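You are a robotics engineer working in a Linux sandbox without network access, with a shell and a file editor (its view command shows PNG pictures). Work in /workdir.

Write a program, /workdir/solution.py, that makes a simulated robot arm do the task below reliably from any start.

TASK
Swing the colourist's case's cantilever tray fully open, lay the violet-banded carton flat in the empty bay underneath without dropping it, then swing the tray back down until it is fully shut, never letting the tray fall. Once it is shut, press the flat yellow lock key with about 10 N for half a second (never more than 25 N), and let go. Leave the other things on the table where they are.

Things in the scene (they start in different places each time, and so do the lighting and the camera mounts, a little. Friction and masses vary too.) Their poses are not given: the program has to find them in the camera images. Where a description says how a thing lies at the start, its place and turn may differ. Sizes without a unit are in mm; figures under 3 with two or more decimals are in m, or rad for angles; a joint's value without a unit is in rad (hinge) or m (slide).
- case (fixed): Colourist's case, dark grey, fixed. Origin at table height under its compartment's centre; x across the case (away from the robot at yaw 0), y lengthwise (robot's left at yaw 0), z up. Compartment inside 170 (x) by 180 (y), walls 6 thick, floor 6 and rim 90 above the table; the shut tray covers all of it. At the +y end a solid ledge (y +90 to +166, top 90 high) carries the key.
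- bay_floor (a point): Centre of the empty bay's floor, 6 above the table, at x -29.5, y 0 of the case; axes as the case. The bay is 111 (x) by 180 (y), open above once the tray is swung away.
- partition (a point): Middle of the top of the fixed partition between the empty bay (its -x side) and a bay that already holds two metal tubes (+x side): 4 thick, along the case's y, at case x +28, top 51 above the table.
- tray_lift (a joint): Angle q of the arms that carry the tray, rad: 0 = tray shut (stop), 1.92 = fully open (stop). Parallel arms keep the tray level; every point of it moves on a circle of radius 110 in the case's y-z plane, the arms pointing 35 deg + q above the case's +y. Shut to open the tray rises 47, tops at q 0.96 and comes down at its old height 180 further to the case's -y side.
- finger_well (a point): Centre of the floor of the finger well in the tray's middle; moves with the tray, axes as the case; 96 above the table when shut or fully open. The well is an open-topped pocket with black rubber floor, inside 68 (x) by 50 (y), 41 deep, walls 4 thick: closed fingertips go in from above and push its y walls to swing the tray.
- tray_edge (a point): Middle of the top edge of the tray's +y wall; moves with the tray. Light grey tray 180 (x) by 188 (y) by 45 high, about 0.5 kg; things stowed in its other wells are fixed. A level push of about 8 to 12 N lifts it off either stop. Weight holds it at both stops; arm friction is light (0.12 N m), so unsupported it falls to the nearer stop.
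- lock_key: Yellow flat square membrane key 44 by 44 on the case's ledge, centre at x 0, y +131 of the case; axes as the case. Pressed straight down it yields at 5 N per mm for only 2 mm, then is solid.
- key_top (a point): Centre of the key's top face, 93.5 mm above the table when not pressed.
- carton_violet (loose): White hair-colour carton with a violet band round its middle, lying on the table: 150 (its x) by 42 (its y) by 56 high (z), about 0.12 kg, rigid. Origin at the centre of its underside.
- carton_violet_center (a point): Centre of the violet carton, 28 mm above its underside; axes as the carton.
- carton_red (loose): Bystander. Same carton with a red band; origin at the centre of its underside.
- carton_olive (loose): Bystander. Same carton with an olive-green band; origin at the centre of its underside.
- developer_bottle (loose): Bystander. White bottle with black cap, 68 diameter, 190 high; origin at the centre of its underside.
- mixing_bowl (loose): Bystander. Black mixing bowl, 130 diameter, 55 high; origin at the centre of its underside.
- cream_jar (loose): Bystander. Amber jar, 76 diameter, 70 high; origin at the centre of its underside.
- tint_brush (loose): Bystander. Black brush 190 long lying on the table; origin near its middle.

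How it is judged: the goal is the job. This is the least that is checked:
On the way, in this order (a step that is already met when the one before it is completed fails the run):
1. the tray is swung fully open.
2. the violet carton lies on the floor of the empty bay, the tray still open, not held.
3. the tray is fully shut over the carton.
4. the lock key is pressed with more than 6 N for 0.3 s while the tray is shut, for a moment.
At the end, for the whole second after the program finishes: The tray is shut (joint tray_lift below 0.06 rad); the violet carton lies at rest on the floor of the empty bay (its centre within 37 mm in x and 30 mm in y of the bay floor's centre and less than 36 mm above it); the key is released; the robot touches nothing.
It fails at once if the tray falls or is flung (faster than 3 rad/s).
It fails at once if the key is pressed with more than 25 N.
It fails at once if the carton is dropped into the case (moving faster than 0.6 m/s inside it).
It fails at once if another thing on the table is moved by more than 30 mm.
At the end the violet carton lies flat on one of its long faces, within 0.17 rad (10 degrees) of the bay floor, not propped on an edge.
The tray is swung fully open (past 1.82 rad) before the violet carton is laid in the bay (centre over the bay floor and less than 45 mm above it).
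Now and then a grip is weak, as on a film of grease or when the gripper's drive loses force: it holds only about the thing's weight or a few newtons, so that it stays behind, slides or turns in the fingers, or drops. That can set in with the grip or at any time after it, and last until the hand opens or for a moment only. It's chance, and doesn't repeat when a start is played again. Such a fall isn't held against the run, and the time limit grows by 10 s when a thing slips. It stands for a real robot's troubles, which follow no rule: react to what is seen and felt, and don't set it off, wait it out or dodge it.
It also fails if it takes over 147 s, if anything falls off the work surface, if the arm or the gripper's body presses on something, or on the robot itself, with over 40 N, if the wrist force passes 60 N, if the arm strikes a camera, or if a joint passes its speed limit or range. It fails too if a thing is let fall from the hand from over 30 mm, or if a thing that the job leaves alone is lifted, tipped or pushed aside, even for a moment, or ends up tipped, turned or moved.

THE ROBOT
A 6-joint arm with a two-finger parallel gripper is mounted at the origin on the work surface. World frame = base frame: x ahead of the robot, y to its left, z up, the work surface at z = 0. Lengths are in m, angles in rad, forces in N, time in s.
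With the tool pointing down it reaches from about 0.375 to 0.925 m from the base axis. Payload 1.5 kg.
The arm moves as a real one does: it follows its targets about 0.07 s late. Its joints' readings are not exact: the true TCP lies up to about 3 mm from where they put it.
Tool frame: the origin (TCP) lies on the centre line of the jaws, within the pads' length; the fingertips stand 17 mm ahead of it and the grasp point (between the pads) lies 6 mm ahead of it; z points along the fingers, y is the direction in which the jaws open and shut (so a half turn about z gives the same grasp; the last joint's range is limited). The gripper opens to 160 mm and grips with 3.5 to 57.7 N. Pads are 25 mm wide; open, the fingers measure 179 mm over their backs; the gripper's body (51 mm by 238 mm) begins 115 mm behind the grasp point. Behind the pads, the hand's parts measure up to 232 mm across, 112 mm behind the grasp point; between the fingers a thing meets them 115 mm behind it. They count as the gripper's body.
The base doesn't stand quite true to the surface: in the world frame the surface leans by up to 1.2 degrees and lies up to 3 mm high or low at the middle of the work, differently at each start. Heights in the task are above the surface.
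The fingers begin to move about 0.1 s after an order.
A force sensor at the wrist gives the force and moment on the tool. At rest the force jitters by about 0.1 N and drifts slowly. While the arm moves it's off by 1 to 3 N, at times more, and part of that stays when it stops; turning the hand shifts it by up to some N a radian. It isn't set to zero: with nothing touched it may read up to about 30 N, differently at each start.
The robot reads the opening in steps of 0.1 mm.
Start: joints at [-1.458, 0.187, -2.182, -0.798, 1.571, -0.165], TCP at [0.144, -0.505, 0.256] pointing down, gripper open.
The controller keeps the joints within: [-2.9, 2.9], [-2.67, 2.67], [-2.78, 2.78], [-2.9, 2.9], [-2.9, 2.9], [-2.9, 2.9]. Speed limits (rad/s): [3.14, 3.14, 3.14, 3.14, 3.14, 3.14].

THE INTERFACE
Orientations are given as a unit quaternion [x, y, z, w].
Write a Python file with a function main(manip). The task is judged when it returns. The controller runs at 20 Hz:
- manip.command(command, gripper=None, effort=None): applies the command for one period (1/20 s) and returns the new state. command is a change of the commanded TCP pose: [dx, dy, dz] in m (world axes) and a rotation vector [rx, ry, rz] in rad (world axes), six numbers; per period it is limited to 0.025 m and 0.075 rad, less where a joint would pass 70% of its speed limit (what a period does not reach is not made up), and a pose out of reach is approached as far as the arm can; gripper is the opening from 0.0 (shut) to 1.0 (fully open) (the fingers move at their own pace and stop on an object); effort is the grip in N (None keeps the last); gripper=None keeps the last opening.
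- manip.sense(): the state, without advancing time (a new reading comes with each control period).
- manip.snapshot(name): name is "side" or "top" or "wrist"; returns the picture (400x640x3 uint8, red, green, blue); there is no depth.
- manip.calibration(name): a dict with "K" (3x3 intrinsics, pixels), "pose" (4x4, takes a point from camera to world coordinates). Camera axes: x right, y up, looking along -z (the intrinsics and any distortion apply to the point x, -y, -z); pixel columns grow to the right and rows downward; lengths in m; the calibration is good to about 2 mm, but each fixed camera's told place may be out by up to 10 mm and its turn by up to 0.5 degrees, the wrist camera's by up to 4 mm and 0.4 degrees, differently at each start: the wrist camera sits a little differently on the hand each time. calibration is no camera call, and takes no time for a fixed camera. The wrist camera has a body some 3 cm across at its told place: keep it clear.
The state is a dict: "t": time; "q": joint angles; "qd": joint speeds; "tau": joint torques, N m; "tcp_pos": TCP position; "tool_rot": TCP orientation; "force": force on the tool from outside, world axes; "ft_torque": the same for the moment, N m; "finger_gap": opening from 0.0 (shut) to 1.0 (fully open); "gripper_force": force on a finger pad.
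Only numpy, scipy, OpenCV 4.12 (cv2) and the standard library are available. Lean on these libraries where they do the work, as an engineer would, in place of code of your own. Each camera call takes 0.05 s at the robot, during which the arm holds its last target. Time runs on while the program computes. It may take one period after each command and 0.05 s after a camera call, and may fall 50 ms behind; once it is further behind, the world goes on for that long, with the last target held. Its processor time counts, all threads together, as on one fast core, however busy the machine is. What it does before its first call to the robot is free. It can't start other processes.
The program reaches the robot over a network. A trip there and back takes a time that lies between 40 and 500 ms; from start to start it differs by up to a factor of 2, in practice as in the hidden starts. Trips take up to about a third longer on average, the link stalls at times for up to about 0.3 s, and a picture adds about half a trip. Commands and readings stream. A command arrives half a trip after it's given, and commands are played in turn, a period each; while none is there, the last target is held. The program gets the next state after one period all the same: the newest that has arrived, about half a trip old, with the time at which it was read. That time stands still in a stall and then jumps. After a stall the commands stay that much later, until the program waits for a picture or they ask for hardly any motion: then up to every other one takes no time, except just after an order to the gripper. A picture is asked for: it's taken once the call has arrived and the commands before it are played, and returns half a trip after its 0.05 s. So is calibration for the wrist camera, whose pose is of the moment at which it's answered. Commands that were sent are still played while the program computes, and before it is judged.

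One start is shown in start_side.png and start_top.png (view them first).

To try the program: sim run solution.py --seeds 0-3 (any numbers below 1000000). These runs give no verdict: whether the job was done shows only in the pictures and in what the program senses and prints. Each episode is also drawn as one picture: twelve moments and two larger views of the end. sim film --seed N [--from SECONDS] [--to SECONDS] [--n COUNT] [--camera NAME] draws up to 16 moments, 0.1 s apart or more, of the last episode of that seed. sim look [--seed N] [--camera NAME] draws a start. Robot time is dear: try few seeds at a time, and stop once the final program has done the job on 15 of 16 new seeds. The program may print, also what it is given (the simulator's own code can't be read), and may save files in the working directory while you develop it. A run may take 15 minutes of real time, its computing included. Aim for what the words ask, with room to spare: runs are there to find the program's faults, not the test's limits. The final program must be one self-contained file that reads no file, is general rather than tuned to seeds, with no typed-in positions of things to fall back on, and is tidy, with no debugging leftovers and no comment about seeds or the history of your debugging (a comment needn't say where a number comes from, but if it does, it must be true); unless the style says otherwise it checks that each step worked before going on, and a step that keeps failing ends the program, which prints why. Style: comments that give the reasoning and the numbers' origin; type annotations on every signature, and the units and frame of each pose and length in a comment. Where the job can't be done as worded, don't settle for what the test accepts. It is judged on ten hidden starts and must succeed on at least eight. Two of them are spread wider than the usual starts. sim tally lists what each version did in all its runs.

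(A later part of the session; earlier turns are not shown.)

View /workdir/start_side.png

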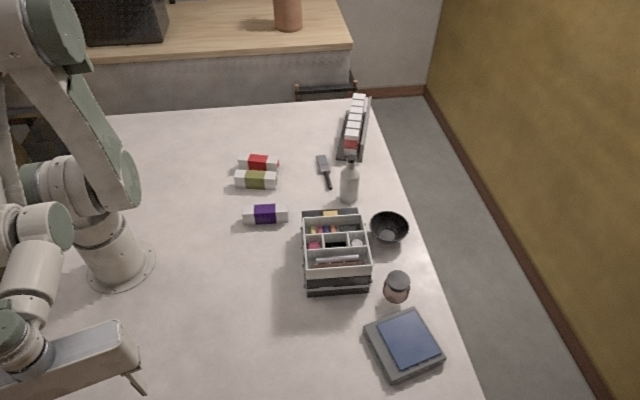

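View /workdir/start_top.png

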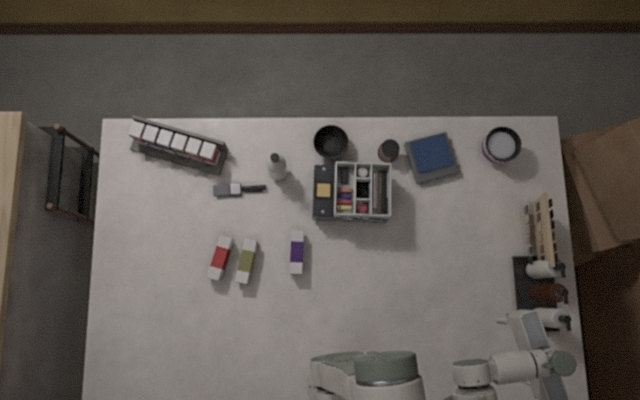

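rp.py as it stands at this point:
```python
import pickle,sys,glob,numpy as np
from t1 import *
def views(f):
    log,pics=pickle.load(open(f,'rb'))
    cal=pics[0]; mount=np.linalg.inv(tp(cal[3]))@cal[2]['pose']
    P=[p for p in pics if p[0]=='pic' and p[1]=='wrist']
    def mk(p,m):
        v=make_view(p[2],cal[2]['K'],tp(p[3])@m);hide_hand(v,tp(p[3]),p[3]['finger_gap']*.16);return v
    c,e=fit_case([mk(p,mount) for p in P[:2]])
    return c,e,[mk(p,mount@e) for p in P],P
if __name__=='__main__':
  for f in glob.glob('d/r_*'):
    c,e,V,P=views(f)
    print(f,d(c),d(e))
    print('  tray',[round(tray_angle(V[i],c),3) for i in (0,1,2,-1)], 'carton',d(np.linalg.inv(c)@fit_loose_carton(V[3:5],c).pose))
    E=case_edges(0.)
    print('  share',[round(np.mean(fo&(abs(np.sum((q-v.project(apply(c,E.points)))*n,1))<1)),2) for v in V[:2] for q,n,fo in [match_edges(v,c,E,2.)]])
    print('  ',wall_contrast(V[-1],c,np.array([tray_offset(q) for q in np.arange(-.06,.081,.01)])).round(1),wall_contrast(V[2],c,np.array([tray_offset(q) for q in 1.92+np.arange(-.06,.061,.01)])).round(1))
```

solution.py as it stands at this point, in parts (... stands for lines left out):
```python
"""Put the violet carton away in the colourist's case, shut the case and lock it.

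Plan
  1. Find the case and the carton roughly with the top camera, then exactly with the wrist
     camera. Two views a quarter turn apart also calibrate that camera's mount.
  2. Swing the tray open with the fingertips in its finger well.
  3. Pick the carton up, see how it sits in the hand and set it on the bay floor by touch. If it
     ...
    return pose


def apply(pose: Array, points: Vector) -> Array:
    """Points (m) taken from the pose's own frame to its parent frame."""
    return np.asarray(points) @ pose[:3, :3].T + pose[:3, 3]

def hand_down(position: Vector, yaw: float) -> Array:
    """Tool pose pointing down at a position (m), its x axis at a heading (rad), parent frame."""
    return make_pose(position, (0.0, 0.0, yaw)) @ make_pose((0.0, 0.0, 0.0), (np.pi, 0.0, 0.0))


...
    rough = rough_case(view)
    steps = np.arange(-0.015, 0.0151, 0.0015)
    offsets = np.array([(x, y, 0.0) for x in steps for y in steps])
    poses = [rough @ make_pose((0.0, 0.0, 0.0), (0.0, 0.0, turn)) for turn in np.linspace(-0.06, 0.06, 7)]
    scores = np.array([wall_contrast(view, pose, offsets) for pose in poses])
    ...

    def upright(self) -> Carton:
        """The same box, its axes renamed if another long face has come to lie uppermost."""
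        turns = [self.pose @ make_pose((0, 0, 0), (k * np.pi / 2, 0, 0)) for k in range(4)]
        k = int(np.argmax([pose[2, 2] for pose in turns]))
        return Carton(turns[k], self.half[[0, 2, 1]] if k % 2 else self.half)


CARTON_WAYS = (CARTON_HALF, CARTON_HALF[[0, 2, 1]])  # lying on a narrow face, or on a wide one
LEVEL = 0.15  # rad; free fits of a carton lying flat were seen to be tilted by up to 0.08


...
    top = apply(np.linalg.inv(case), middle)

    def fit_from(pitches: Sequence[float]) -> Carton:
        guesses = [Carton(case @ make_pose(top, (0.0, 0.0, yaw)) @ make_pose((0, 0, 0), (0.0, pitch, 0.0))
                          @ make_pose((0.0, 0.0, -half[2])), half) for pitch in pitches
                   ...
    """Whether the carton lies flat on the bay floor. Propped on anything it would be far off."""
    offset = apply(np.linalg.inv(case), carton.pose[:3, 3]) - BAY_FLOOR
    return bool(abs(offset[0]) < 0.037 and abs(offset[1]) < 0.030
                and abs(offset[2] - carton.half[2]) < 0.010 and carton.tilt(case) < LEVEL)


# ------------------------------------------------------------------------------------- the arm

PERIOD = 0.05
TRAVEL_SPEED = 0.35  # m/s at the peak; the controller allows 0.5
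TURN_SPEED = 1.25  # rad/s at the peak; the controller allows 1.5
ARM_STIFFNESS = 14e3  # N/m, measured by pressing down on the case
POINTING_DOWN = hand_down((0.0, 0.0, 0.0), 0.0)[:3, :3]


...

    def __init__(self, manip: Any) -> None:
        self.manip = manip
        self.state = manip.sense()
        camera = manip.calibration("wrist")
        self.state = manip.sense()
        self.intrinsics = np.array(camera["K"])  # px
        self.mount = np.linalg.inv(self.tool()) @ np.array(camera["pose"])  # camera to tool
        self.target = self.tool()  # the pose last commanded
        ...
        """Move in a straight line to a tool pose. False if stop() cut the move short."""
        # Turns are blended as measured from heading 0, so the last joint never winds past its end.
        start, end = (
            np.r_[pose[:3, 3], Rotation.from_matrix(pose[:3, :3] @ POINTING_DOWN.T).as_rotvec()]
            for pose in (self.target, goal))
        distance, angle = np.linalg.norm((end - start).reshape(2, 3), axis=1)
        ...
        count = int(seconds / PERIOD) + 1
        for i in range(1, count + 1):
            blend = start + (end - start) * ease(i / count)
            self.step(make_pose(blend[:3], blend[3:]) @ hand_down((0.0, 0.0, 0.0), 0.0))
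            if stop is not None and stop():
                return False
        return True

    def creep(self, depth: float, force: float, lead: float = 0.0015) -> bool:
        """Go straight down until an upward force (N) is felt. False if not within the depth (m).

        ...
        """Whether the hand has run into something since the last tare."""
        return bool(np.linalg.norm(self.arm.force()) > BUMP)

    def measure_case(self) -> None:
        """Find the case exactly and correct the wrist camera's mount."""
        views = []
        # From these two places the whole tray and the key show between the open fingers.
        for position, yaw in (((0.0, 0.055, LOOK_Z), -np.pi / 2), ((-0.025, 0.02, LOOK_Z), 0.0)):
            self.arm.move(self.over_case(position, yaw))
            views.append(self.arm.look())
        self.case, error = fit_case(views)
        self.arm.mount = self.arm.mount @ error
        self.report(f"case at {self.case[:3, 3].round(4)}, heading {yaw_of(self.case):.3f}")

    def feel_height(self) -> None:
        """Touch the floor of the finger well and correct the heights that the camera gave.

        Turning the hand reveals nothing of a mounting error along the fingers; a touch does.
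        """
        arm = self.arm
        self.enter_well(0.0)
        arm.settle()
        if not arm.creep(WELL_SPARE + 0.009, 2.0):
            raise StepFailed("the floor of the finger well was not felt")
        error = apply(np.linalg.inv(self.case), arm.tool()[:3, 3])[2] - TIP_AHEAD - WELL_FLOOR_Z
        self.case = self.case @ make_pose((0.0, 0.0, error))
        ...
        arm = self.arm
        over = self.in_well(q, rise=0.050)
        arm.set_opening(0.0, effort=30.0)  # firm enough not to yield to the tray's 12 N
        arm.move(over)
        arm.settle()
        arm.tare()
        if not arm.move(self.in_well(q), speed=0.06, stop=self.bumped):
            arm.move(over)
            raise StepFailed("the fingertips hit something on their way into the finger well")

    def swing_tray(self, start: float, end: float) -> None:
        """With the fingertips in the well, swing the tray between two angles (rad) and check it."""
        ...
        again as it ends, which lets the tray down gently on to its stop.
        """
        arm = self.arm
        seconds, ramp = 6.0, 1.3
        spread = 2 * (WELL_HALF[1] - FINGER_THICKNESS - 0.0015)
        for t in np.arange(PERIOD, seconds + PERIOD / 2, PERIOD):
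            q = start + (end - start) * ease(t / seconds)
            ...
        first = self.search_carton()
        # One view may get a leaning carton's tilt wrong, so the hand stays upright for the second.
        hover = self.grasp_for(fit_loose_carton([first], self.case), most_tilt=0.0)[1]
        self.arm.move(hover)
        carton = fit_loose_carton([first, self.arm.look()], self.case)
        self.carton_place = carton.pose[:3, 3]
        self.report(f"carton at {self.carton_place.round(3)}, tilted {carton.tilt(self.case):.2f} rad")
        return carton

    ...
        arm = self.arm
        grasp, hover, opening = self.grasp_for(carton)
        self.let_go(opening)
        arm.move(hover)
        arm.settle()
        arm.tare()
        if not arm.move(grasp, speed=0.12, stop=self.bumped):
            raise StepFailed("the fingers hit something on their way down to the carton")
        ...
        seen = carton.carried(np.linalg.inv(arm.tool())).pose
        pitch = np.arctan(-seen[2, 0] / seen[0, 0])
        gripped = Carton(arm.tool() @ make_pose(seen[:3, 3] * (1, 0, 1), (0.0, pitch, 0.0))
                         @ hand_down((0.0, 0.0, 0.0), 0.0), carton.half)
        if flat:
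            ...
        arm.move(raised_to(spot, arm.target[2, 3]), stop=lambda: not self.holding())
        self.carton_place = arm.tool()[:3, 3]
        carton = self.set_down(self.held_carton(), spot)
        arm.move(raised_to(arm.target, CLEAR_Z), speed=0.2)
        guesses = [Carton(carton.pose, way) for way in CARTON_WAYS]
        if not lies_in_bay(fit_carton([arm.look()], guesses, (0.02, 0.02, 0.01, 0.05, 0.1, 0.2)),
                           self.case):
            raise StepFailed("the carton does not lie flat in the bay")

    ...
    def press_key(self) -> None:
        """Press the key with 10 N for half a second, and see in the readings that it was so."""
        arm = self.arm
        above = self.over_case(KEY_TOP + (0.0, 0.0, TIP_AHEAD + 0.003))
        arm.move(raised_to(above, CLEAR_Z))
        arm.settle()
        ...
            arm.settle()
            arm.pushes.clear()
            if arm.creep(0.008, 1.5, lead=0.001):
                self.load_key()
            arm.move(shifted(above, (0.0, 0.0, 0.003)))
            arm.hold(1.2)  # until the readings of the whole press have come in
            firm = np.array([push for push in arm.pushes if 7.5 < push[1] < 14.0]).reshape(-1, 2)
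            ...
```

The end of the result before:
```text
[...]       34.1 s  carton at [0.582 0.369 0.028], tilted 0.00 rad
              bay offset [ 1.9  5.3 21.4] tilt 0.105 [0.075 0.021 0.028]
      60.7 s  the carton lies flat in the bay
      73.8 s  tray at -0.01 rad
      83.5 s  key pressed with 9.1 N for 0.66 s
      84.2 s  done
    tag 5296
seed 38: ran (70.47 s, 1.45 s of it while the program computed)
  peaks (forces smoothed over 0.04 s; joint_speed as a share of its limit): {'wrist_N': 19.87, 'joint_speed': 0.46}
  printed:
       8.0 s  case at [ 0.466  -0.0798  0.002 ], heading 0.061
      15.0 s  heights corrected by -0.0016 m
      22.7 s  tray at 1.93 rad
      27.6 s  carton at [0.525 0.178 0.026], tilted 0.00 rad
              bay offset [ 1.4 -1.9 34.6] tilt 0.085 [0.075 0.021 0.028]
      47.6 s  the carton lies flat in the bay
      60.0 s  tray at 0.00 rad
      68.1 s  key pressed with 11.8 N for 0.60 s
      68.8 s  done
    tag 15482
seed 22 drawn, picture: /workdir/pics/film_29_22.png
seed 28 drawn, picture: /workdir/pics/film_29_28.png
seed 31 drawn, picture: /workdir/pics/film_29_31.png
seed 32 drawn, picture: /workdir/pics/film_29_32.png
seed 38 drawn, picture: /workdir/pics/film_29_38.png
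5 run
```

```bash
cd /workdir; cat > t13.py <<'E'
from rp import *
ims=[]
for f in ('9902','7966','5496','12036','13635','5296','15482','3617','4836'):
    log,pics=pickle.load(open(f'd/r_{f}.pk','rb'));P=[p for p in pics if p[0]=='pic' and p[1]=='wrist']
    i=[k for k,p in enumerate(P) if p[3]['gripper_force']>5 and p[3]['tcp_pos'][2]>.12][0]
    j=[k for k,p in enumerate(P[:i]) if p[3]['finger_gap']>.9][-1]
    a,b=[cv2.cvtColor(P[k][2],cv2.COLOR_RGB2GRAY) for k in (j,i)]
    ims.append(np.dstack([a,b,a]))
    T=np.array([s['t'] for _,_,s in log]);F=np.array([s['force'] for _,_,s in log]);G=np.array([s['finger_gap']*160 for _,_,s in log]);Z=np.array([s['tcp_pos'][2] for _,_,s in log])
    sp=np.flatnonzero((abs(G-28)<1)&(Z<.215)&(np.abs(np.gradient(G))<.3));parts=[p for p in np.split(sp,np.flatnonzero(np.diff(sp)>10)+1) if len(p)>30]
    for p in parts:
        r=np.arange(p[0]-12,p[-1]+16);f0=F[r[0]-4:r[0]].mean(0);print(f,'Fy',' '.join(f'{x:.0f}' for x in (F[r]-f0)[::3,1]),'| max',np.linalg.norm(F[r]-f0,axis=1).max().round(1),'Fz',(F[r]-f0)[:,2].min().round(1),(F[r]-f0)[:,2].max().round(1))
cv2.imwrite('m.png',np.vstack([np.hstack(ims[i:i+3]) for i in (0,3,6)]))
E
python3 t13.py; sim film --seed 38 --from 17.5 --to 21 --n 16 --camera side
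```

View /workdir/m.png

```text
9902 Fy 0 0 0 5 6 5 5 3 3 4 4 3 2 3 2 2 2 1 1 1 0 0 -0 -1 -1 -1 -1 -1 -1 -1 -1 0 0 0 0 | max 6.3 Fz -3.6 0.6
9902 Fy 0 0 -5 -6 -5 -5 -4 -3 -4 -1 -3 -2 -2 -2 -2 -2 -1 -1 -1 -1 0 0 1 1 1 1 1 1 1 2 2 0 0 -0 | max 6.6 Fz -2.8 0.8
7966 Fy -0 0 2 5 6 4 4 3 3 3 3 2 2 2 2 2 1 1 0 -0 -0 -1 -1 -1 -2 -2 -2 -2 -2 -2 -3 -0 -0 -0 | max 6.5 Fz -3.7 1.1
7966 Fy -0 -0 -2 -6 -6 -5 -5 -3 -3 -3 -3 -3 -3 -3 -2 -2 -1 -1 -1 0 2 1 1 1 1 2 2 2 2 2 -0 -0 0 -0 | max 6.4 Fz -3.1 0.4
5496 Fy 0 -0 2 6 6 5 4 3 4 3 3 3 3 2 2 2 2 1 1 0 0 -1 -1 -1 -2 -2 -2 -2 -2 -3 -3 0 0 -0 | max 6.7 Fz -3.5 0.8
5496 Fy 0 0 -5 -5 -5 -5 -4 -4 -3 -4 -3 -3 -2 -2 -1 -2 -1 -0 0 0 1 1 2 2 2 2 2 2 2 3 -0 0 0 | max 6.1 Fz -3.2 1.1
12036 Fy -0 -0 -0 5 6 5 4 3 4 3 3 2 2 2 2 2 2 1 1 0 0 -1 -1 -1 -1 -1 -1 -2 -2 -2 -2 -0 -0 -0 | max 6.5 Fz -2.4 0.8
12036 Fy 0 -0 -2 -6 -6 -5 -5 -4 -3 -3 -3 -3 -2 -2 -2 -1 -1 -1 -1 -0 -0 0 1 1 1 1 1 1 2 1 -0 -0 0 -0 | max 6.0 Fz -2.9 0.6
13635 Fy -0 0 3 6 6 4 4 3 4 4 4 3 2 2 2 1 2 1 1 0 1 -0 -1 -1 -1 -1 -1 -2 -2 -2 -0 0 -0 0 | max 6.8 Fz -2.7 0.8
13635 Fy -0 -0 -3 -5 -6 -5 -5 -5 -4 -4 -3 -3 -3 -2 -2 -2 -1 -1 -0 -0 -0 0 1 1 1 1 2 2 3 2 2 -0 -0 -0 | max 6.0 Fz -3.1 0.6
5296 Fy 0 0 2 6 6 5 5 4 3 4 3 3 3 3 2 2 2 2 1 1 0 -0 -1 -1 -1 -1 -2 -2 -2 -2 -2 1 0 0 | max 6.7 Fz -3.3 1.0
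5296 Fy 0 -0 -0 -6 -5 -5 -5 -4 -4 -4 -4 -3 -3 -2 -2 -2 -2 -1 -1 -0 0 1 1 1 1 2 2 2 2 2 3 -0 0 0 | max 6.6 Fz -2.7 0.6
15482 Fy -0 -0 2 6 7 5 4 4 4 2 3 2 3 2 2 2 1 1 1 0 0 -0 -1 -1 -1 -1 -1 -2 -1 -2 -2 -1 -0 -0 0 | max 7.0 Fz -3.5 1.8
15482 Fy 0 0 -4 -5 -5 -5 -5 -4 -3 -3 -3 -2 -2 -2 -2 -1 -1 -1 -0 0 0 0 1 1 2 2 2 2 2 2 -0 0 0 | max 5.7 Fz -2.5 0.6
3617 Fy -0 -0 2 5 6 5 3 3 3 3 3 3 3 2 2 2 1 0 0 -0 -1 -1 -1 -1 -2 -2 -2 -2 -2 -2 -2 -0 -0 -0 | max 6.4 Fz -3.6 0.8
3617 Fy -0 -0 -0 -5 -6 -4 -5 -4 -3 -3 -3 -3 -3 -2 -2 -2 -1 -1 -1 -1 0 1 0 1 1 1 1 1 1 2 3 -0 0 0 | max 6.1 Fz -3.3 0.8
4836 Fy -0 0 0 5 6 4 4 3 3 3 2 3 3 2 2 2 2 1 0 0 0 -0 -1 -1 -1 -1 -1 -1 -2 -1 -0 -0 0 -0 | max 6.3 Fz -3.5 0.5
4836 Fy -0 -0 -3 -6 -5 -4 -4 -4 -3 -3 -3 -2 -2 -2 -2 -2 -2 -1 -1 -0 -0 1 1 1 1 1 2 2 1 2 -0 0 0 0 | max 6.2 Fz -3.2 0.8
picture: /workdir/pics/part_0_38.png
```

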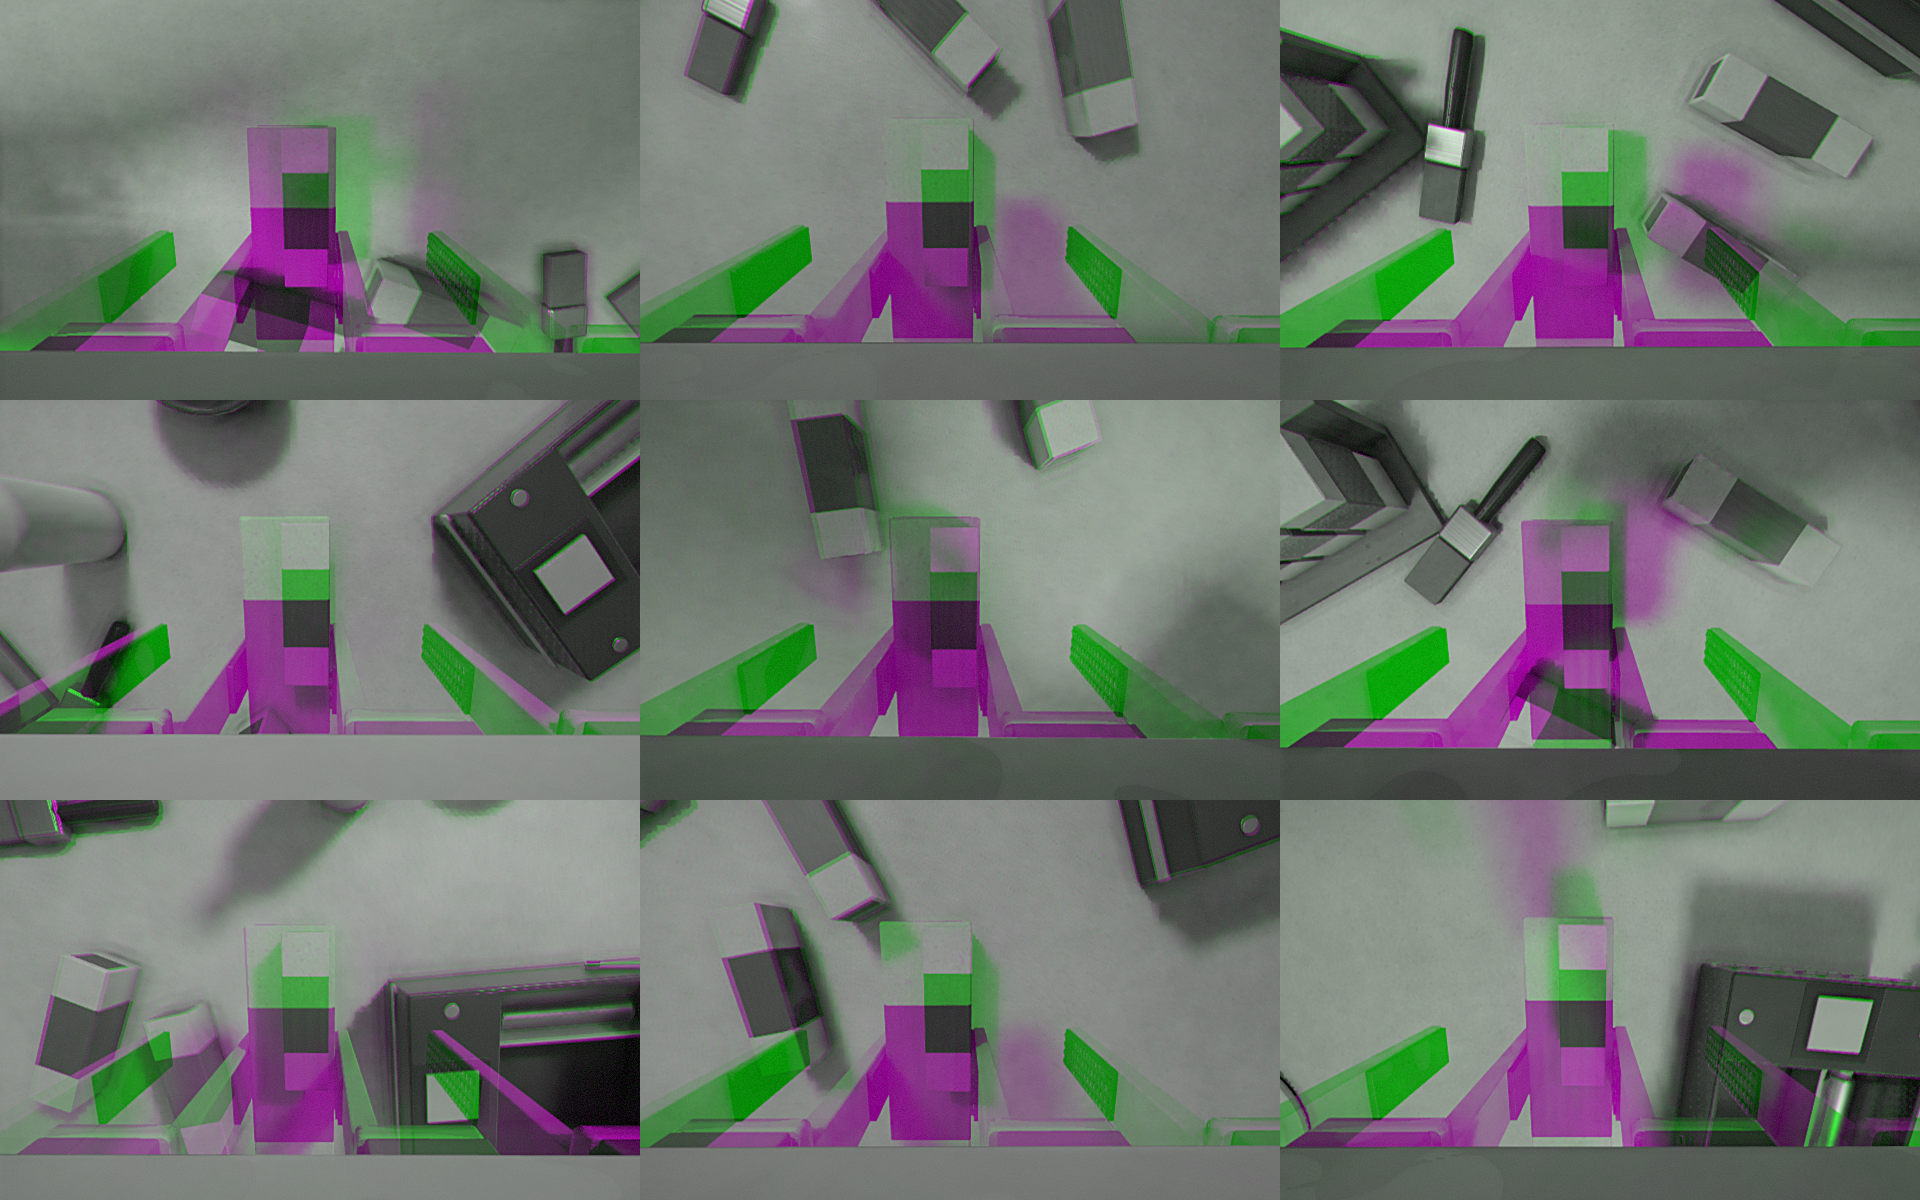

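```bash
cd /workdir; python3 - <<'E'
exec(open('ed.py').read())
rep('''    def creep(self''','''    def poise(self, goal: Array, speed: float = TRAVEL_SPEED) -> None:
        """Come to rest at a tool pose in free air, check that it is reached, and zero the force."""
        for _ in range(3):
            self.move(goal, speed)
            self.settle()
            if np.linalg.norm(self.tool()[:3, 3] - goal[:3, 3]) < 0.0025:
                self.tare()
                return
            self.target = self.tool()
        raise StepFailed(f"the arm does not reach {goal[:3, 3].round(3)}")

    def creep(self''')
rep('''        arm.move(over)
        arm.settle()
        arm.tare()
''','''        arm.poise(over)
''')
rep('''        arm.move(hover)
        arm.settle()
        arm.tare()
''','''        arm.poise(hover)
''')
rep('''        self.enter_well(0.0)
        arm.settle()
''','''        self.enter_well(0.0)
        arm.settle()
        arm.tare()
''')
span("        above = self.over_case(KEY_TOP","                self.load_key()",'''        above = self.over_case(KEY_TOP + (0.0, 0.0, TIP_AHEAD + 0.004))
        arm.poise(raised_to(above, CLEAR_Z))
        arm.move(above, speed=0.12)
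        for _ in range(3):
            arm.settle()
            arm.tare()
            # With a 1 mm lead this first touch stays at about 5 N.
            if arm.creep(0.010, 1.5, lead=0.001):
''')
rep("arm.move(shifted(above, (0.0, 0.0, 0.003)))","arm.move(shifted(above, (0.0, 0.0, 0.002)))")
rep('''        arm.move(raised_to(arm.target, CLEAR_Z), speed=0.2)
''','''        arm.move(raised_to(arm.target, CLEAR_Z), speed=0.2)
        arm.set_opening(FULL_OPENING)  # out of the camera's way
        arm.hold(0.25)
''')
rep("abs(offset[2] - carton.half[2]) < 0.010","abs(offset[2] - carton.half[2]) < 0.012")
rep("were seen to be tilted by up to 0.08","are tilted by up to about 0.1")
rep("free fits of a carton lying flat","in pictures, free fits of a carton lying flat")
span("    def measure_case","    def feel_height",'''    def measure_case(self) -> None:
        """Find the case exactly and correct the wrist camera's mount."""
        for z in (LOOK_Z, LOOK_Z + 0.04):  # a second try, from higher up, sees more and other glare
            views = []
            # From these two places the whole tray and the key show between the open fingers.
            for position, yaw in (((0.0, 0.055, z), -np.pi / 2), ((-0.025, 0.02, z), 0.0)):
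                self.arm.move(self.over_case(position, yaw))
                views.append(self.arm.look())
            try:
                self.case, error = fit_case(views)
            except StepFailed as failure:
                self.report(str(failure))
                continue
            self.arm.mount = self.arm.mount @ error
            x, y = self.case[:2, 3]
            self.report(f"case at ({x:.3f}, {y:.3f}) m, heading {yaw_of(self.case):.2f} rad")
            return
        raise StepFailed("the wrist camera could not measure the case")

''')
rep('''        self.report(f"carton at {self.carton_place.round(3)}, tilted {carton.tilt(self.case):.2f} rad")''','''        x, y, z = self.carton_place
        self.report(f"carton at ({x:.3f}, {y:.3f}, {z:.3f}) m, tilted {carton.tilt(self.case):.2f} rad")''')
rep("seconds, ramp = 6.0, 1.3","seconds, ramp = 6.0, 1.3  # s; the tray peaks at 0.6 rad/s, a fifth of what counts as falling")
rep("spread = 2 * (WELL_HALF[1] - FINGER_THICKNESS - 0.0015)","spread = 2 * (WELL_HALF[1] - FINGER_THICKNESS - 0.0015)  # m between the pads")
rep("> 35.0:","> 35.0:  # N; three times what the tray needs")
rep('''        self.state = manip.sense()
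        camera = manip.calibration("wrist")
        self.state = manip.sense()''','''        camera = manip.calibration("wrist")
        self.state = manip.sense()''')
rep("PERIOD = 0.05\n","PERIOD = 0.05  # s\n")
rep("pose.[:0]" if False else "POINTING_DOWN = hand_down((0.0, 0.0, 0.0), 0.0)[:3, :3]","POINTING_DOWN = hand_down((0.0, 0.0, 0.0), 0.0)  # tool pose at the origin, heading 0")
rep("POINTING_DOWN.T","POINTING_DOWN[:3, :3].T")
s=s.replace("@ hand_down((0.0, 0.0, 0.0), 0.0)","@ POINTING_DOWN")
# a helper for pure turns
rep('''def apply(''','''def make_turn(rotvec: Vector) -> Array:
    """Pose that only turns, by a rotation vector (rad)."""
    return make_pose((0.0, 0.0, 0.0), rotvec)


def apply(''')
s=s.replace("make_pose((0, 0, 0), (","make_turn((").replace("make_pose((0.0, 0.0, 0.0), (","make_turn((").replace("make_turn((k * np.pi / 2, 0, 0))","make_turn((k * np.pi / 2, 0.0, 0.0))")
rep('''  1. Find the case and the carton roughly with the top camera, then exactly with the wrist
     camera. Two views a quarter turn apart also calibrate that camera's mount.''','''  1. Find the case and the carton roughly with the top camera, then exactly with the wrist
     camera. Two views a quarter turn apart and one touch also calibrate that camera's mount.''')
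save()
E
awk 'length>104{print FILENAME":"FNR": "length}' solution.py; python3 -m pyflakes solution.py 2>&1|head; sed -n '1,/^# -* the arm/p' solution.py | cut -c1-130 | head -330
```

```bash
cd /workdir; sed -n '330,/^# -* the arm/p' solution.py
```

```text
solution.py:375: 110
"""Put the violet carton away in the colourist's case, shut the case and lock it.

Plan
  1. Find the case and the carton roughly with the top camera, then exactly with the wrist
     camera. Two views a quarter turn apart and one touch also calibrate that camera's mount.
  2. Swing the tray open with the fingertips in its finger well.
  3. Pick the carton up, see how it sits in the hand and set it on the bay floor by touch. If it
     slips, find it again, wherever and however it lies, and start this step afresh.
  4. Swing the tray shut and press the key under force control.
Every step is checked with the wrist camera or the force sensor before the next one begins.

Units are m, rad, N and s throughout, and px in pictures. A pose is a 4x4 matrix that takes a
point from a thing's own frame to the world frame, unless its comment names another frame. The
world, tool, camera, case and carton frames are those of the task description, except that a
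carton's origin is its centre. Numbers come from that description unless a comment says otherwise.
"""
from __future__ import annotations

from collections.abc import Callable, Iterator, Sequence
from contextlib import suppress
from dataclasses import dataclass
from typing import Any

import cv2
import numpy as np
from scipy.ndimage import map_coordinates
from scipy.optimize import least_squares
from scipy.spatial.transform import Rotation

Array = np.ndarray
Vector = Sequence[float] | np.ndarray

# The case: m, case frame.
KEY_TOP = np.array([0.0, 0.131, 0.0935])
KEY_HALF = 0.022
KEY_STIFFNESS = 5e3  # N/m
BAY_FLOOR = np.array([-0.0295, 0.0, 0.006])
BAY_HALF = np.array([0.0555, 0.090])
WELL_FLOOR_Z = 0.096
WELL_HALF = np.array([0.034, 0.025])
TRAY_TOP_Z = WELL_FLOOR_Z + 0.041
TRAY_HALF = np.array([0.090, 0.094])
TRAY_WALL = 0.004
ARM_LENGTH = 0.110
ARM_SHUT = np.radians(35.0)  # rad above the case's +y
TRAY_OPEN = 1.92  # rad, tray joint

# The carton: half sizes in m, carton frame. The band's length was measured in wrist pictures.
CARTON_HALF = np.array([0.075, 0.021, 0.028])
BAND_HALF = 0.0362

# The hand: m, tool frame.
TIP_AHEAD = 0.017
FULL_OPENING = 0.160
FINGER_THICKNESS = (0.179 - FULL_OPENING) / 2
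FINGER_HALF_WIDTH = 0.0125
FINGER_ROOT = -0.106
# px: the hand's body fills the wrist picture from row 328 to 352 on, as seen with several mounts.
HAND_ROW = 314


class StepFailed(Exception):
    """A step cannot be completed; the message says why."""


# ---------------------------------------------------------------------------------- geometry

def make_pose(position: Vector, rotvec: Vector = (0.0, 0.0, 0.0)) -> Array:
    """Pose from a position (m) and a rotation vector (rad), both in the parent frame."""
    pose = np.eye(4)
    pose[:3, :3] = Rotation.from_rotvec(rotvec).as_matrix()
    pose[:3, 3] = position
    return pose


def make_turn(rotvec: Vector) -> Array:
    """Pose that only turns, by a rotation vector (rad)."""
    return make_pose((0.0, 0.0, 0.0), rotvec)


def apply(pose: Array, points: Vector) -> Array:
    """Points (m) taken from the pose's own frame to its parent frame."""
    return np.asarray(points) @ pose[:3, :3].T + pose[:3, 3]


def shifted(pose: Array, offset: Vector) -> Array:
    """The pose moved by an offset (m) along its parent's axes."""
    return make_pose(offset) @ pose


def raised_to(pose: Array, z: float) -> Array:
    """The pose moved straight up or down to the height z (m, world frame)."""
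    return shifted(pose, (0.0, 0.0, z - pose[2, 3]))


def yaw_of(pose: Array) -> float:
    """Heading (rad) of the pose's x axis about its parent's z."""
    return float(np.arctan2(pose[1, 0], pose[0, 0]))


def hand_down(position: Vector, yaw: float) -> Array:
    """Tool pose pointing down at a position (m), its x axis at a heading (rad), parent frame."""
    return make_pose(position, (0.0, 0.0, yaw)) @ make_turn((np.pi, 0.0, 0.0))


def tray_offset(q: float) -> Array:
    """How far the tray is from its shut place (m, case frame) at the joint angle q (rad)."""
    angle = ARM_SHUT + q
    return ARM_LENGTH * np.array(
        [0.0, np.cos(angle) - np.cos(ARM_SHUT), np.sin(angle) - np.sin(ARM_SHUT)])


def box_corners(low: Vector, high: Vector) -> Array:
    """The eight corners (m) of a box along the axes."""
    return np.array(np.meshgrid(*zip(low, high))).reshape(3, -1).T


# ---------------------------------------------------------------------------------- pictures

@dataclass
class View:
    """One picture, with what is needed to measure in it."""
    rgb: Array  # float32, 0 to 255, balanced so that the table is grey
    intrinsics: Array  # px
    pose: Array  # camera to world
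    hidden: Array  # bool per pixel: covered by the robot's own hand

    def project(self, points: Array) -> Array:
        """Pixels (column, row) of points (m, world frame)."""
        local = (points - self.pose[:3, 3]) @ self.pose[:3, :3] * (1.0, -1.0, -1.0)
        return (local / local[..., 2:]) @ self.intrinsics[:2].T

    def point_at(self, pixel: Vector, z: float) -> Array:
        """The point (m, world frame) at the height z that is seen at a pixel."""
        ray = self.pose[:3, :3] @ (np.linalg.solve(self.intrinsics, [*pixel, 1.0]) * (1, -1, -1))
        return self.pose[:3, 3] + ray * (z - self.pose[2, 3]) / ray[2]

    def remounted(self, error: Array) -> View:
        """The same view with its camera moved by a pose given in the camera frame."""
        return View(self.rgb, self.intrinsics, self.pose @ error, self.hidden)

    def sees(self, pixels: Array) -> Array:
        """Which pixels lie inside the picture and clear of the hand."""
        return sample(self.hidden.astype(np.float32), pixels, outside=1.0) < 0.01


def sample(image: Array, pixels: Array, outside: float = 0.0) -> Array:
    """Interpolated values of a one-channel image at pixels (column, row)."""
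    return map_coordinates(image, [pixels[..., 1], pixels[..., 0]], order=1, cval=outside)


def make_view(picture: Array, intrinsics: Array, pose: Array) -> View:
    """A view of a picture, rid of the light's tint as that shows on the bright, greyish pixels."""
    rgb = picture.astype(np.float32)
    pixels = rgb[80:HAND_ROW:4, 100:-100:4].reshape(-1, 3) + 1.0  # the table and what is on it
    shades = pixels.mean(axis=1, keepdims=True)
    greyish = (shades[:, 0] >= np.median(shades)) & (np.ptp(pixels, axis=1) < 0.35 * shades[:, 0])
    if greyish.any():
        rgb /= np.median((pixels / shades)[greyish], axis=0)
    return View(rgb, intrinsics, pose, np.zeros(picture.shape[:2], bool))


def hide_hand(view: View, tool: Array, opening: float) -> None:
    """Mark the hand in a wrist view, given the tool pose and the opening (m)."""
    hidden = np.zeros(view.hidden.shape, np.uint8)
    hidden[HAND_ROW:] = 1
    margin = 0.002  # m, for what is unknown of the fingers' shape and the camera's mount
    for side in (-1.0, 1.0):
        finger = box_corners(
            (-FINGER_HALF_WIDTH - margin, side * (opening / 2 - margin), FINGER_ROOT),
            (FINGER_HALF_WIDTH + margin, side * (opening / 2 + FINGER_THICKNESS + margin),
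             TIP_AHEAD + margin))
        outline = cv2.convexHull(view.project(apply(tool, finger)).astype(np.int32))
        cv2.fillConvexPoly(hidden, outline, 1)
    view.hidden = hidden.astype(bool)


def colour_mask(view: View, hues: tuple[float, float]) -> Array:
    """Mask of the clearly coloured pixels within a range of hue (degrees)."""
    hue, saturation, value = cv2.split(
        cv2.cvtColor(cv2.GaussianBlur(view.rgb, (0, 0), 1.0), cv2.COLOR_RGB2HSV))
    # Glare bleaches colours, so little saturation is asked; the last term rejects noise in the dark.
    mask = ((hues[0] < hue) & (hue < hues[1]) & (saturation > 0.13)
            & (saturation * value > 7.0)).astype(np.uint8)
    return cv2.morphologyEx(mask, cv2.MORPH_OPEN, np.ones((3, 3), np.uint8))


@dataclass
class Blob:
    """A patch of colour. Its centre and area are what they would be at an assumed height."""
    pixel: Array  # px, its middle
    mask: Array  # bool per pixel
    centre: Array  # m, world frame
    area: float  # m^2


def blobs(view: View, mask: Array, z: float) -> Iterator[Blob]:
    """The blobs of a mask, taken to lie level at the height z (m)."""
    count, labels, stats, centres = cv2.connectedComponentsWithStats(mask)
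    for i in range(1, count):
        centre, right, below = (view.point_at(centres[i] + step, z)
                                for step in ((0, 0), (1, 0), (0, 1)))
        pixel_area = np.linalg.norm(np.cross(right - centre, below - centre))
        # Anything the arm could handle lies ahead of it and within its reach.
        if centre[0] > 0.1 and np.hypot(*centre[:2]) < 0.95:
            yield Blob(centres[i], labels == i, centre, stats[i, cv2.CC_STAT_AREA] * pixel_area)


# ---------------------------------------------------------------------------- finding the case

YELLOW_HUES = (28.0, 90.0)  # degrees; both ranges were read from pictures
VIOLET_HUES = (248.0, 295.0)


@dataclass
class Edges:
    """Points on straight edges (m, case frame), with unit vectors along and across each edge."""
    points: Array
    along: Array
    to_bright: Array


def strip_edges(strips: Sequence[tuple[int, float, float, float, float]]) -> Edges:
    """Both long edges of bright level strips.

    A strip is: the axis across it (0 or 1), its middle on that axis, its half width, its half
    length about 0 on the other axis, and its height (m).
    """
    rows = []
    for axis, middle, half_width, half_length, z in strips:
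        across, along = np.eye(3)[axis], np.eye(3)[1 - axis]
        for side in (-1.0, 1.0):
            # The last 5 mm are left out, since corners are blurred.
            for s in np.linspace(0.005 - half_length, half_length - 0.005, 14):
                point = across * (middle + side * half_width) + along * s + (0.0, 0.0, z)
                rows.append((point, along, -side * across))
    return Edges(*np.swapaxes(rows, 0, 1))


def case_edges(q: float, with_key: bool = True) -> Edges:
    """The edges of the tray's wall tops at the joint angle q (rad), and those of the key."""
    half = TRAY_WALL / 2
    walls = [(0, TRAY_HALF[0] - half, TRAY_HALF[1]), (1, TRAY_HALF[1] - half, TRAY_HALF[0]),
             (0, WELL_HALF[0] + half, WELL_HALF[1]), (1, WELL_HALF[1] + half, TRAY_HALF[0])]
    tray = strip_edges([(axis, side * middle, half, length, TRAY_TOP_Z)
                        for axis, middle, length in walls for side in (-1.0, 1.0)])
    tray.points += tray_offset(q)
    if not with_key:
        return tray
    key = strip_edges([(axis, 0.0, KEY_HALF, KEY_HALF, 0.0) for axis in (0, 1)])
    return Edges(np.vstack([tray.points, key.points + KEY_TOP]), np.vstack([tray.along, key.along]),
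                 np.vstack([tray.to_bright, key.to_bright]))


def match_edges(view: View, case: Array, edges: Edges, reach: float) -> tuple[Array, Array, Array]:
    """Search across each edge, up to reach (px), for a dark-to-bright step.

    Returns, per edge point, the pixel of the step, the direction of the search, and whether a
    step was found. Points that cannot be seen count as not found.
    """
    grey = cv2.GaussianBlur(view.rgb.mean(axis=2), (0, 0), 0.7)
    pixels, ahead, bright = (view.project(apply(case, edges.points + 0.001 * step))
                             for step in (0.0, edges.along, edges.to_bright))
    normals = (ahead - pixels)[:, ::-1] * (1.0, -1.0)
    normals *= np.sign(np.sum(normals * (bright - pixels), axis=1, keepdims=True))
    normals /= np.linalg.norm(normals, axis=1, keepdims=True)
    steps = np.arange(-reach, reach + 0.01, 0.25)
    lines = pixels[:, None] + steps[:, None] * normals[:, None]
    slope = np.gradient(sample(grey, lines), steps, axis=1)
    best = slope.argmax(axis=1)
    # Three grey levels per px stand well above the noise; a peak at an end of the line is no peak.
    found = (slope.max(axis=1) > 3.0) & (np.abs(steps[best]) < reach) & view.sees(lines).all(axis=1)
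    return pixels + steps[best, None] * normals, normals, found


def rough_case(view: View) -> Array:
    """Rough pose of the shut case, from a view of its key and tray.

    Every yellow blob of about the key's size is tried as the key, at every heading. The right
    choice has a dark ledge, a dark well floor and bright wall tops where the model puts them.
    """
    grey = cv2.GaussianBlur(view.rgb.mean(axis=2), (0, 0), 0.8)
    walls = case_edges(0.0, with_key=False)
    tops = walls.points + walls.to_bright * TRAY_WALL / 2
    beside = walls.points - walls.to_bright * 0.008
    ledge = [(x, y, 0.090) for x in (-0.08, -0.05, -0.035, 0.035, 0.05, 0.08) for y in (0.12, 0.155)]
    well = [(x, y, WELL_FLOOR_Z) for x in (-0.015, 0.0, 0.015) for y in (-0.008, 0.008)]
    table = np.median(grey[::8, ::8])
    best_score, best = 0.3, None  # the least contrast that passes for the case
    for key in blobs(view, colour_mask(view, YELLOW_HUES), KEY_TOP[2]):
        if not 0.4 < key.area / (2 * KEY_HALF) ** 2 < 3.0:  # blur spreads the colour
            continue
        for yaw in np.radians(np.arange(-180.0, 180.0, 1.0)):
            case = make_pose(key.centre, (0.0, 0.0, yaw)) @ make_pose(-KEY_TOP)
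            light, near, *darks = (sample(grey, view.project(apply(case, part)), table).mean()
                                   for part in (tops, beside, ledge, well))
            score = (2.0 * (light - near) + min(light, table) - max(darks)) / table
            if score > best_score:
                best_score, best = score, case
    if best is None:
        raise StepFailed("the case is not to be seen")
    return best


def wall_contrast(view: View, case: Array, offsets: Array) -> Array:
    """How well the tray's walls show (-1 to 1) were it moved by each offset (m, case frame)."""
    grey = np.log(cv2.GaussianBlur(view.rgb.mean(axis=2), (0, 0), 0.8) + 10.0)  # alike in any light
    edges = case_edges(0.0, with_key=False)
    points = edges.points + offsets[:, None]
    inside, outside = (view.project(apply(case, points + side * edges.to_bright * TRAY_WALL / 2))
                       for side in (1.0, -1.0))
    # Clipping keeps a few strong edges of something else from outvoting the tray's many.
    contrast = np.clip((sample(grey, inside) - sample(grey, outside)) / 0.1, -1.0, 1.0)
    return (contrast * view.sees(inside)).mean(axis=1)


def align_case(view: View) -> Array:
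    """Pose of the shut case to about a wall's thickness, even if the hand hides part of the key."""
    rough = rough_case(view)
    steps = np.arange(-0.015, 0.0151, 0.0015)
    offsets = np.array([(x, y, 0.0) for x in steps for y in steps])
    poses = [rough @ make_turn((0.0, 0.0, turn)) for turn in np.linspace(-0.06, 0.06, 7)]
    scores = np.array([wall_contrast(view, pose, offsets) for pose in poses])
    turn, offset = np.unravel_index(scores.argmax(), scores.shape)
    return poses[turn] @ make_pose(offsets[offset])


def fit_case(views: Sequence[View]) -> tuple[Array, Array]:
    """Pose of the shut case, and the wrist camera's mounting error (a pose, camera frame).
```

```text

    The hand's heading must differ between the views: the error turns with it, the case does not.
    """
    edges = case_edges(0.0)
    guesses = [align_case(view) for view in views]
    start = guesses[-1]
    # Expected size of each unknown: the case's shift (m) and turn (rad), then the camera's.
    spread = np.array([0.02, 0.02, 0.004, 0.01, 0.01, 0.1] + [0.002] * 3 + [0.004] * 3)

    def unpack(x: Array) -> tuple[Array, Array]:
        values = x * spread
        return start @ make_pose(values[:3], values[3:6]), make_pose(values[6:9], values[9:])

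    def misfits(x: Array, matches: Sequence[tuple[Array, Array, Array]]) -> list[Array]:
        case, error = unpack(x)
        points = apply(case, edges.points)
        return [np.sum((view.remounted(error).project(points) - pixels) * normals, axis=1)[found]
                for view, (pixels, normals, found) in zip(views, matches)]

    def residuals(x: Array, matches: Sequence[tuple[Array, Array, Array]]) -> Array:
        # Points on one edge err together, so they count less than independent ones would.
        return np.concatenate([0.5 * np.arcsinh(2.0 * part) for part in misfits(x, matches)] + [x])

    x = np.zeros(len(spread))
    matches = [match_edges(view, guess, edges, 4.0) for view, guess in zip(views, guesses)]
    for reach in (3.0, 2.0, 2.0):
        x = least_squares(residuals, x, args=(matches,), max_nfev=25).x
        case, error = unpack(x)
        matches = [match_edges(view.remounted(error), case, edges, reach) for view in views]
    share = min(np.sum(np.abs(part) < 1.0) for part in misfits(x, matches)) / len(edges.points)
    if share < 0.5:
        raise StepFailed(f"only {share:.0%} of the case's edges were found")
    return unpack(x)


def tray_angle(view: View, case: Array) -> float:
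    """The tray's joint angle (rad): the one at which most of its edges are found in the view."""
    angles = np.arange(-0.1, TRAY_OPEN + 0.1, 0.01)
    arc = np.array([tray_offset(q) for q in angles])
    # Seen from 180 mm further on, the tray was found up to 3 mm to one side of its arc.
    scores = np.max([wall_contrast(view, case, arc + (aside, 0.0, 0.0))
                     for aside in np.linspace(-0.0045, 0.0045, 7)], axis=0)
    if scores.max() < 0.4:  # the tray scored 0.59 or more in pictures, other things up to 0.36
        raise StepFailed("the tray is not to be seen")
    # The peak is flat-topped, being as wide as a wall, so its middle is taken.
    return float(angles[(scores > 0.8 * scores.max()) & (abs(angles - angles[scores.argmax()]) < 0.1)].mean())


# -------------------------------------------------------------------------- finding the carton

@dataclass
class Carton:
    """The violet carton. Its pose has x along its length and z out of its uppermost long face."""
    pose: Array
    half: Array  # m, half sizes along those axes

    def corners(self) -> Array:
        """Its corners (m, world frame)."""
        return apply(self.pose, box_corners(-self.half, self.half))

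    def carried(self, frame: Array) -> Carton:
        """The carton with its pose taken from a frame to that frame's parent."""
        return Carton(frame @ self.pose, self.half)

    def tilt(self, frame: Array) -> float:
        """Angle (rad) between its top face and the x-y plane of a pose."""
        return float(np.arccos(np.clip(self.pose[:3, 2] @ frame[:3, 2], -1.0, 1.0)))

    def upright(self) -> Carton:
        """The same box, its axes renamed if another long face has come to lie uppermost."""
        turns = [self.pose @ make_turn((k * np.pi / 2, 0.0, 0.0)) for k in range(4)]
        k = int(np.argmax([pose[2, 2] for pose in turns]))
        return Carton(turns[k], self.half[[0, 2, 1]] if k % 2 else self.half)


CARTON_WAYS = (CARTON_HALF, CARTON_HALF[[0, 2, 1]])  # lying on a narrow face, or on a wide one
LEVEL = 0.15  # rad; in pictures, free fits of a carton lying flat are tilted by up to about 0.1


def violet_blobs(view: View) -> list[Blob]:
    """The violet blobs that could be the band. The labels on the carton's ends may be among them."""
    mask = colour_mask(view, VIOLET_HUES)
    mask[view.hidden] = 0
    face_area = 4 * BAND_HALF * CARTON_HALF[1]
    return [blob for blob in blobs(view, mask, 2 * CARTON_HALF[2]) if blob.area > 0.3 * face_area]


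def largest(candidates: Sequence[Blob]) -> Blob:
    """The band among the violet blobs, when nothing is known of it: a label is a third its size."""
    if not candidates:
        raise StepFailed("the violet carton is not to be seen")
    return max(candidates, key=lambda blob: blob.area)


def band_border(view: View, centre: Array) -> Array:
    """Some 80 pixels on the border of the band expected at a centre (m, world frame).

    Where the hand cuts the band off is left out.
    """
    band = min(violet_blobs(view), default=None,
               key=lambda blob: np.linalg.norm(blob.pixel - view.project(centre)))
    if band is None:
        raise StepFailed("the violet carton is not to be seen")
    contour = max(cv2.findContours(band.mask.astype(np.uint8), cv2.RETR_EXTERNAL,
                                   cv2.CHAIN_APPROX_NONE)[0], key=len)[:, 0].astype(float)
    outward = (np.roll(contour, -3, axis=0) - np.roll(contour, 3, axis=0))[:, ::-1] * (-1.0, 1.0)
    outward /= np.linalg.norm(outward, axis=1, keepdims=True).clip(1e-9)
    usable = np.flatnonzero(view.sees(contour + 3.0 * outward))
    if len(usable) < 20:
        raise StepFailed("too little of the violet carton is to be seen")
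    usable = usable[::max(1, len(usable) // 80)]
    # Colour bleeds by a pixel or two, so each point moves to the sharpest step near the contour.
    lines = contour[usable, None] + np.arange(-3.5, 3.0, 0.25)[:, None] * outward[usable, None]
    values = [sample(channel, lines) for channel in cv2.split(cv2.GaussianBlur(view.rgb, (0, 0), 0.7))]
    sharpest = np.linalg.norm(np.gradient(values, axis=2), axis=0).argmax(axis=1)
    return lines[np.arange(len(lines)), sharpest]


def band_outline(view: View, carton: Carton) -> Array:
    """The polygon (px) that the band should fill: its one or two faces turned to the camera."""
    camera = apply(np.linalg.inv(carton.pose), view.pose[:3, 3])[1:]
    section = np.array([(1, -1), (1, 1), (-1, 1), (-1, -1)]) * carton.half[1:]
    facing = np.r_[camera, -camera] > np.tile(carton.half[1:], 2)  # +y, +z, -y, -z
    first = int(np.argmax(facing & ~np.roll(facing, 1)))
    chain = section[(first + np.arange(max(facing.sum(), 1) + 1)) % 4]
    polygon = [(BAND_HALF, *p) for p in chain] + [(-BAND_HALF, *p) for p in chain[::-1]]
    return view.project(apply(carton.pose, polygon))


def distances_to(polygon: Array, pixels: Array) -> Array:
    """Distance (px) from each pixel to the nearest side of a polygon."""
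    sides = np.roll(polygon, -1, axis=0) - polygon
    offsets = pixels[:, None] - polygon
    along = (np.sum(offsets * sides, axis=2) / np.sum(sides ** 2, axis=1)).clip(0.0, 1.0)
    return np.linalg.norm(offsets - along[..., None] * sides, axis=2).min(axis=1)


def fit_carton(views: Sequence[View], guesses: Sequence[Carton], spread: Vector) -> Carton:
    """The carton that best explains the band's border in the views, starting from the guesses.

    The spread says how far off a guess may be: three shifts (m) and three turns (rad) on the
    carton's own axes.
    """
    borders = [band_border(view, guesses[0].pose[:3, 3]) for view in views]

    def moved(x: Array, guess: Carton) -> Carton:
        values = x * spread
        return Carton(guess.pose @ make_pose(values[:3], values[3:]), guess.half)

    def misfits(carton: Carton) -> Array:
        return np.concatenate([distances_to(band_outline(view, carton), border)
                               for view, border in zip(views, borders)])

    def residuals(x: Array, guess: Carton) -> Array:
        return np.concatenate([np.arcsinh(misfits(moved(x, guess))), x])

    # A few iterations sort the guesses; only the best three are followed to the end.
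    trials = [(least_squares(residuals, np.zeros(6), args=(g,), max_nfev=6), g) for g in guesses]
    trials.sort(key=lambda trial: trial[0].cost)
    trials = [(least_squares(residuals, fit.x, args=(g,), max_nfev=30, ftol=1e-4), g)
              for fit, g in trials[:3]]
    fit, guess = min(trials, key=lambda trial: trial[0].cost)
    carton = moved(fit.x, guess)
    share = np.mean(misfits(carton) < 2.0)
    if share < 0.6:
        raise StepFailed(f"only {share:.0%} of the violet band's border fits a carton")
    return carton


def fit_loose_carton(views: Sequence[View], case: Array) -> Carton:
    """The carton lying anywhere: flat on the table as at the start, or as a fall has left it."""
    bands = [largest(violet_blobs(view)) for view in views]
    # Where the rays to the band cross tells whether it lies on the table or on something. The last
    # term settles the matter if there is only one ray.
    middle = least_squares(lambda point: np.concatenate(
        [view.project(point) - band.pixel for view, band in zip(views, bands)]
        + [(point - bands[0].centre) / 0.02]), bands[0].centre).x
    top = apply(np.linalg.inv(case), middle)

    def fit_from(pitches: Sequence[float]) -> Carton:
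        guesses = [Carton(case @ make_pose(top, (0.0, 0.0, yaw)) @ make_turn((0.0, pitch, 0.0))
                          @ make_pose((0.0, 0.0, -half[2])), half) for pitch in pitches
                   for half in CARTON_WAYS for yaw in np.radians(np.arange(0.0, 180.0, 30.0))]
        return fit_carton(views, guesses, (0.03, 0.03, 0.015, 0.1, 0.1, 0.5)).upright()

    carton = None
    with suppress(StepFailed):
        carton = fit_from([0.0])
    if carton is None or carton.tilt(case) > LEVEL:
        return fit_from([0.0, -0.7, 0.7])  # it leans on something, which takes a wider search
    # It lies flat, perhaps on the table itself. Fitting again with that known is more exact.
    local = np.linalg.inv(case) @ carton.pose
    on_table = abs(local[2, 3] - carton.half[2]) < 0.012 and not lies_in_bay(carton, case)
    if on_table:
        local[2, 3] = carton.half[2]
    flat = Carton(case @ make_pose(local[:3, 3], (0.0, 0.0, yaw_of(local))), carton.half)
    return fit_carton(views, [flat], (0.01, 0.01, 0.0005 if on_table else 0.01, 0.002, 0.002, 0.1))


def lies_in_bay(carton: Carton, case: Array) -> bool:
    """Whether the carton lies flat on the bay floor. Propped on anything it would be far off."""
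    offset = apply(np.linalg.inv(case), carton.pose[:3, 3]) - BAY_FLOOR
    return bool(abs(offset[0]) < 0.037 and abs(offset[1]) < 0.030
                and abs(offset[2] - carton.half[2]) < 0.012 and carton.tilt(case) < LEVEL)


# ------------------------------------------------------------------------------------- the arm
```

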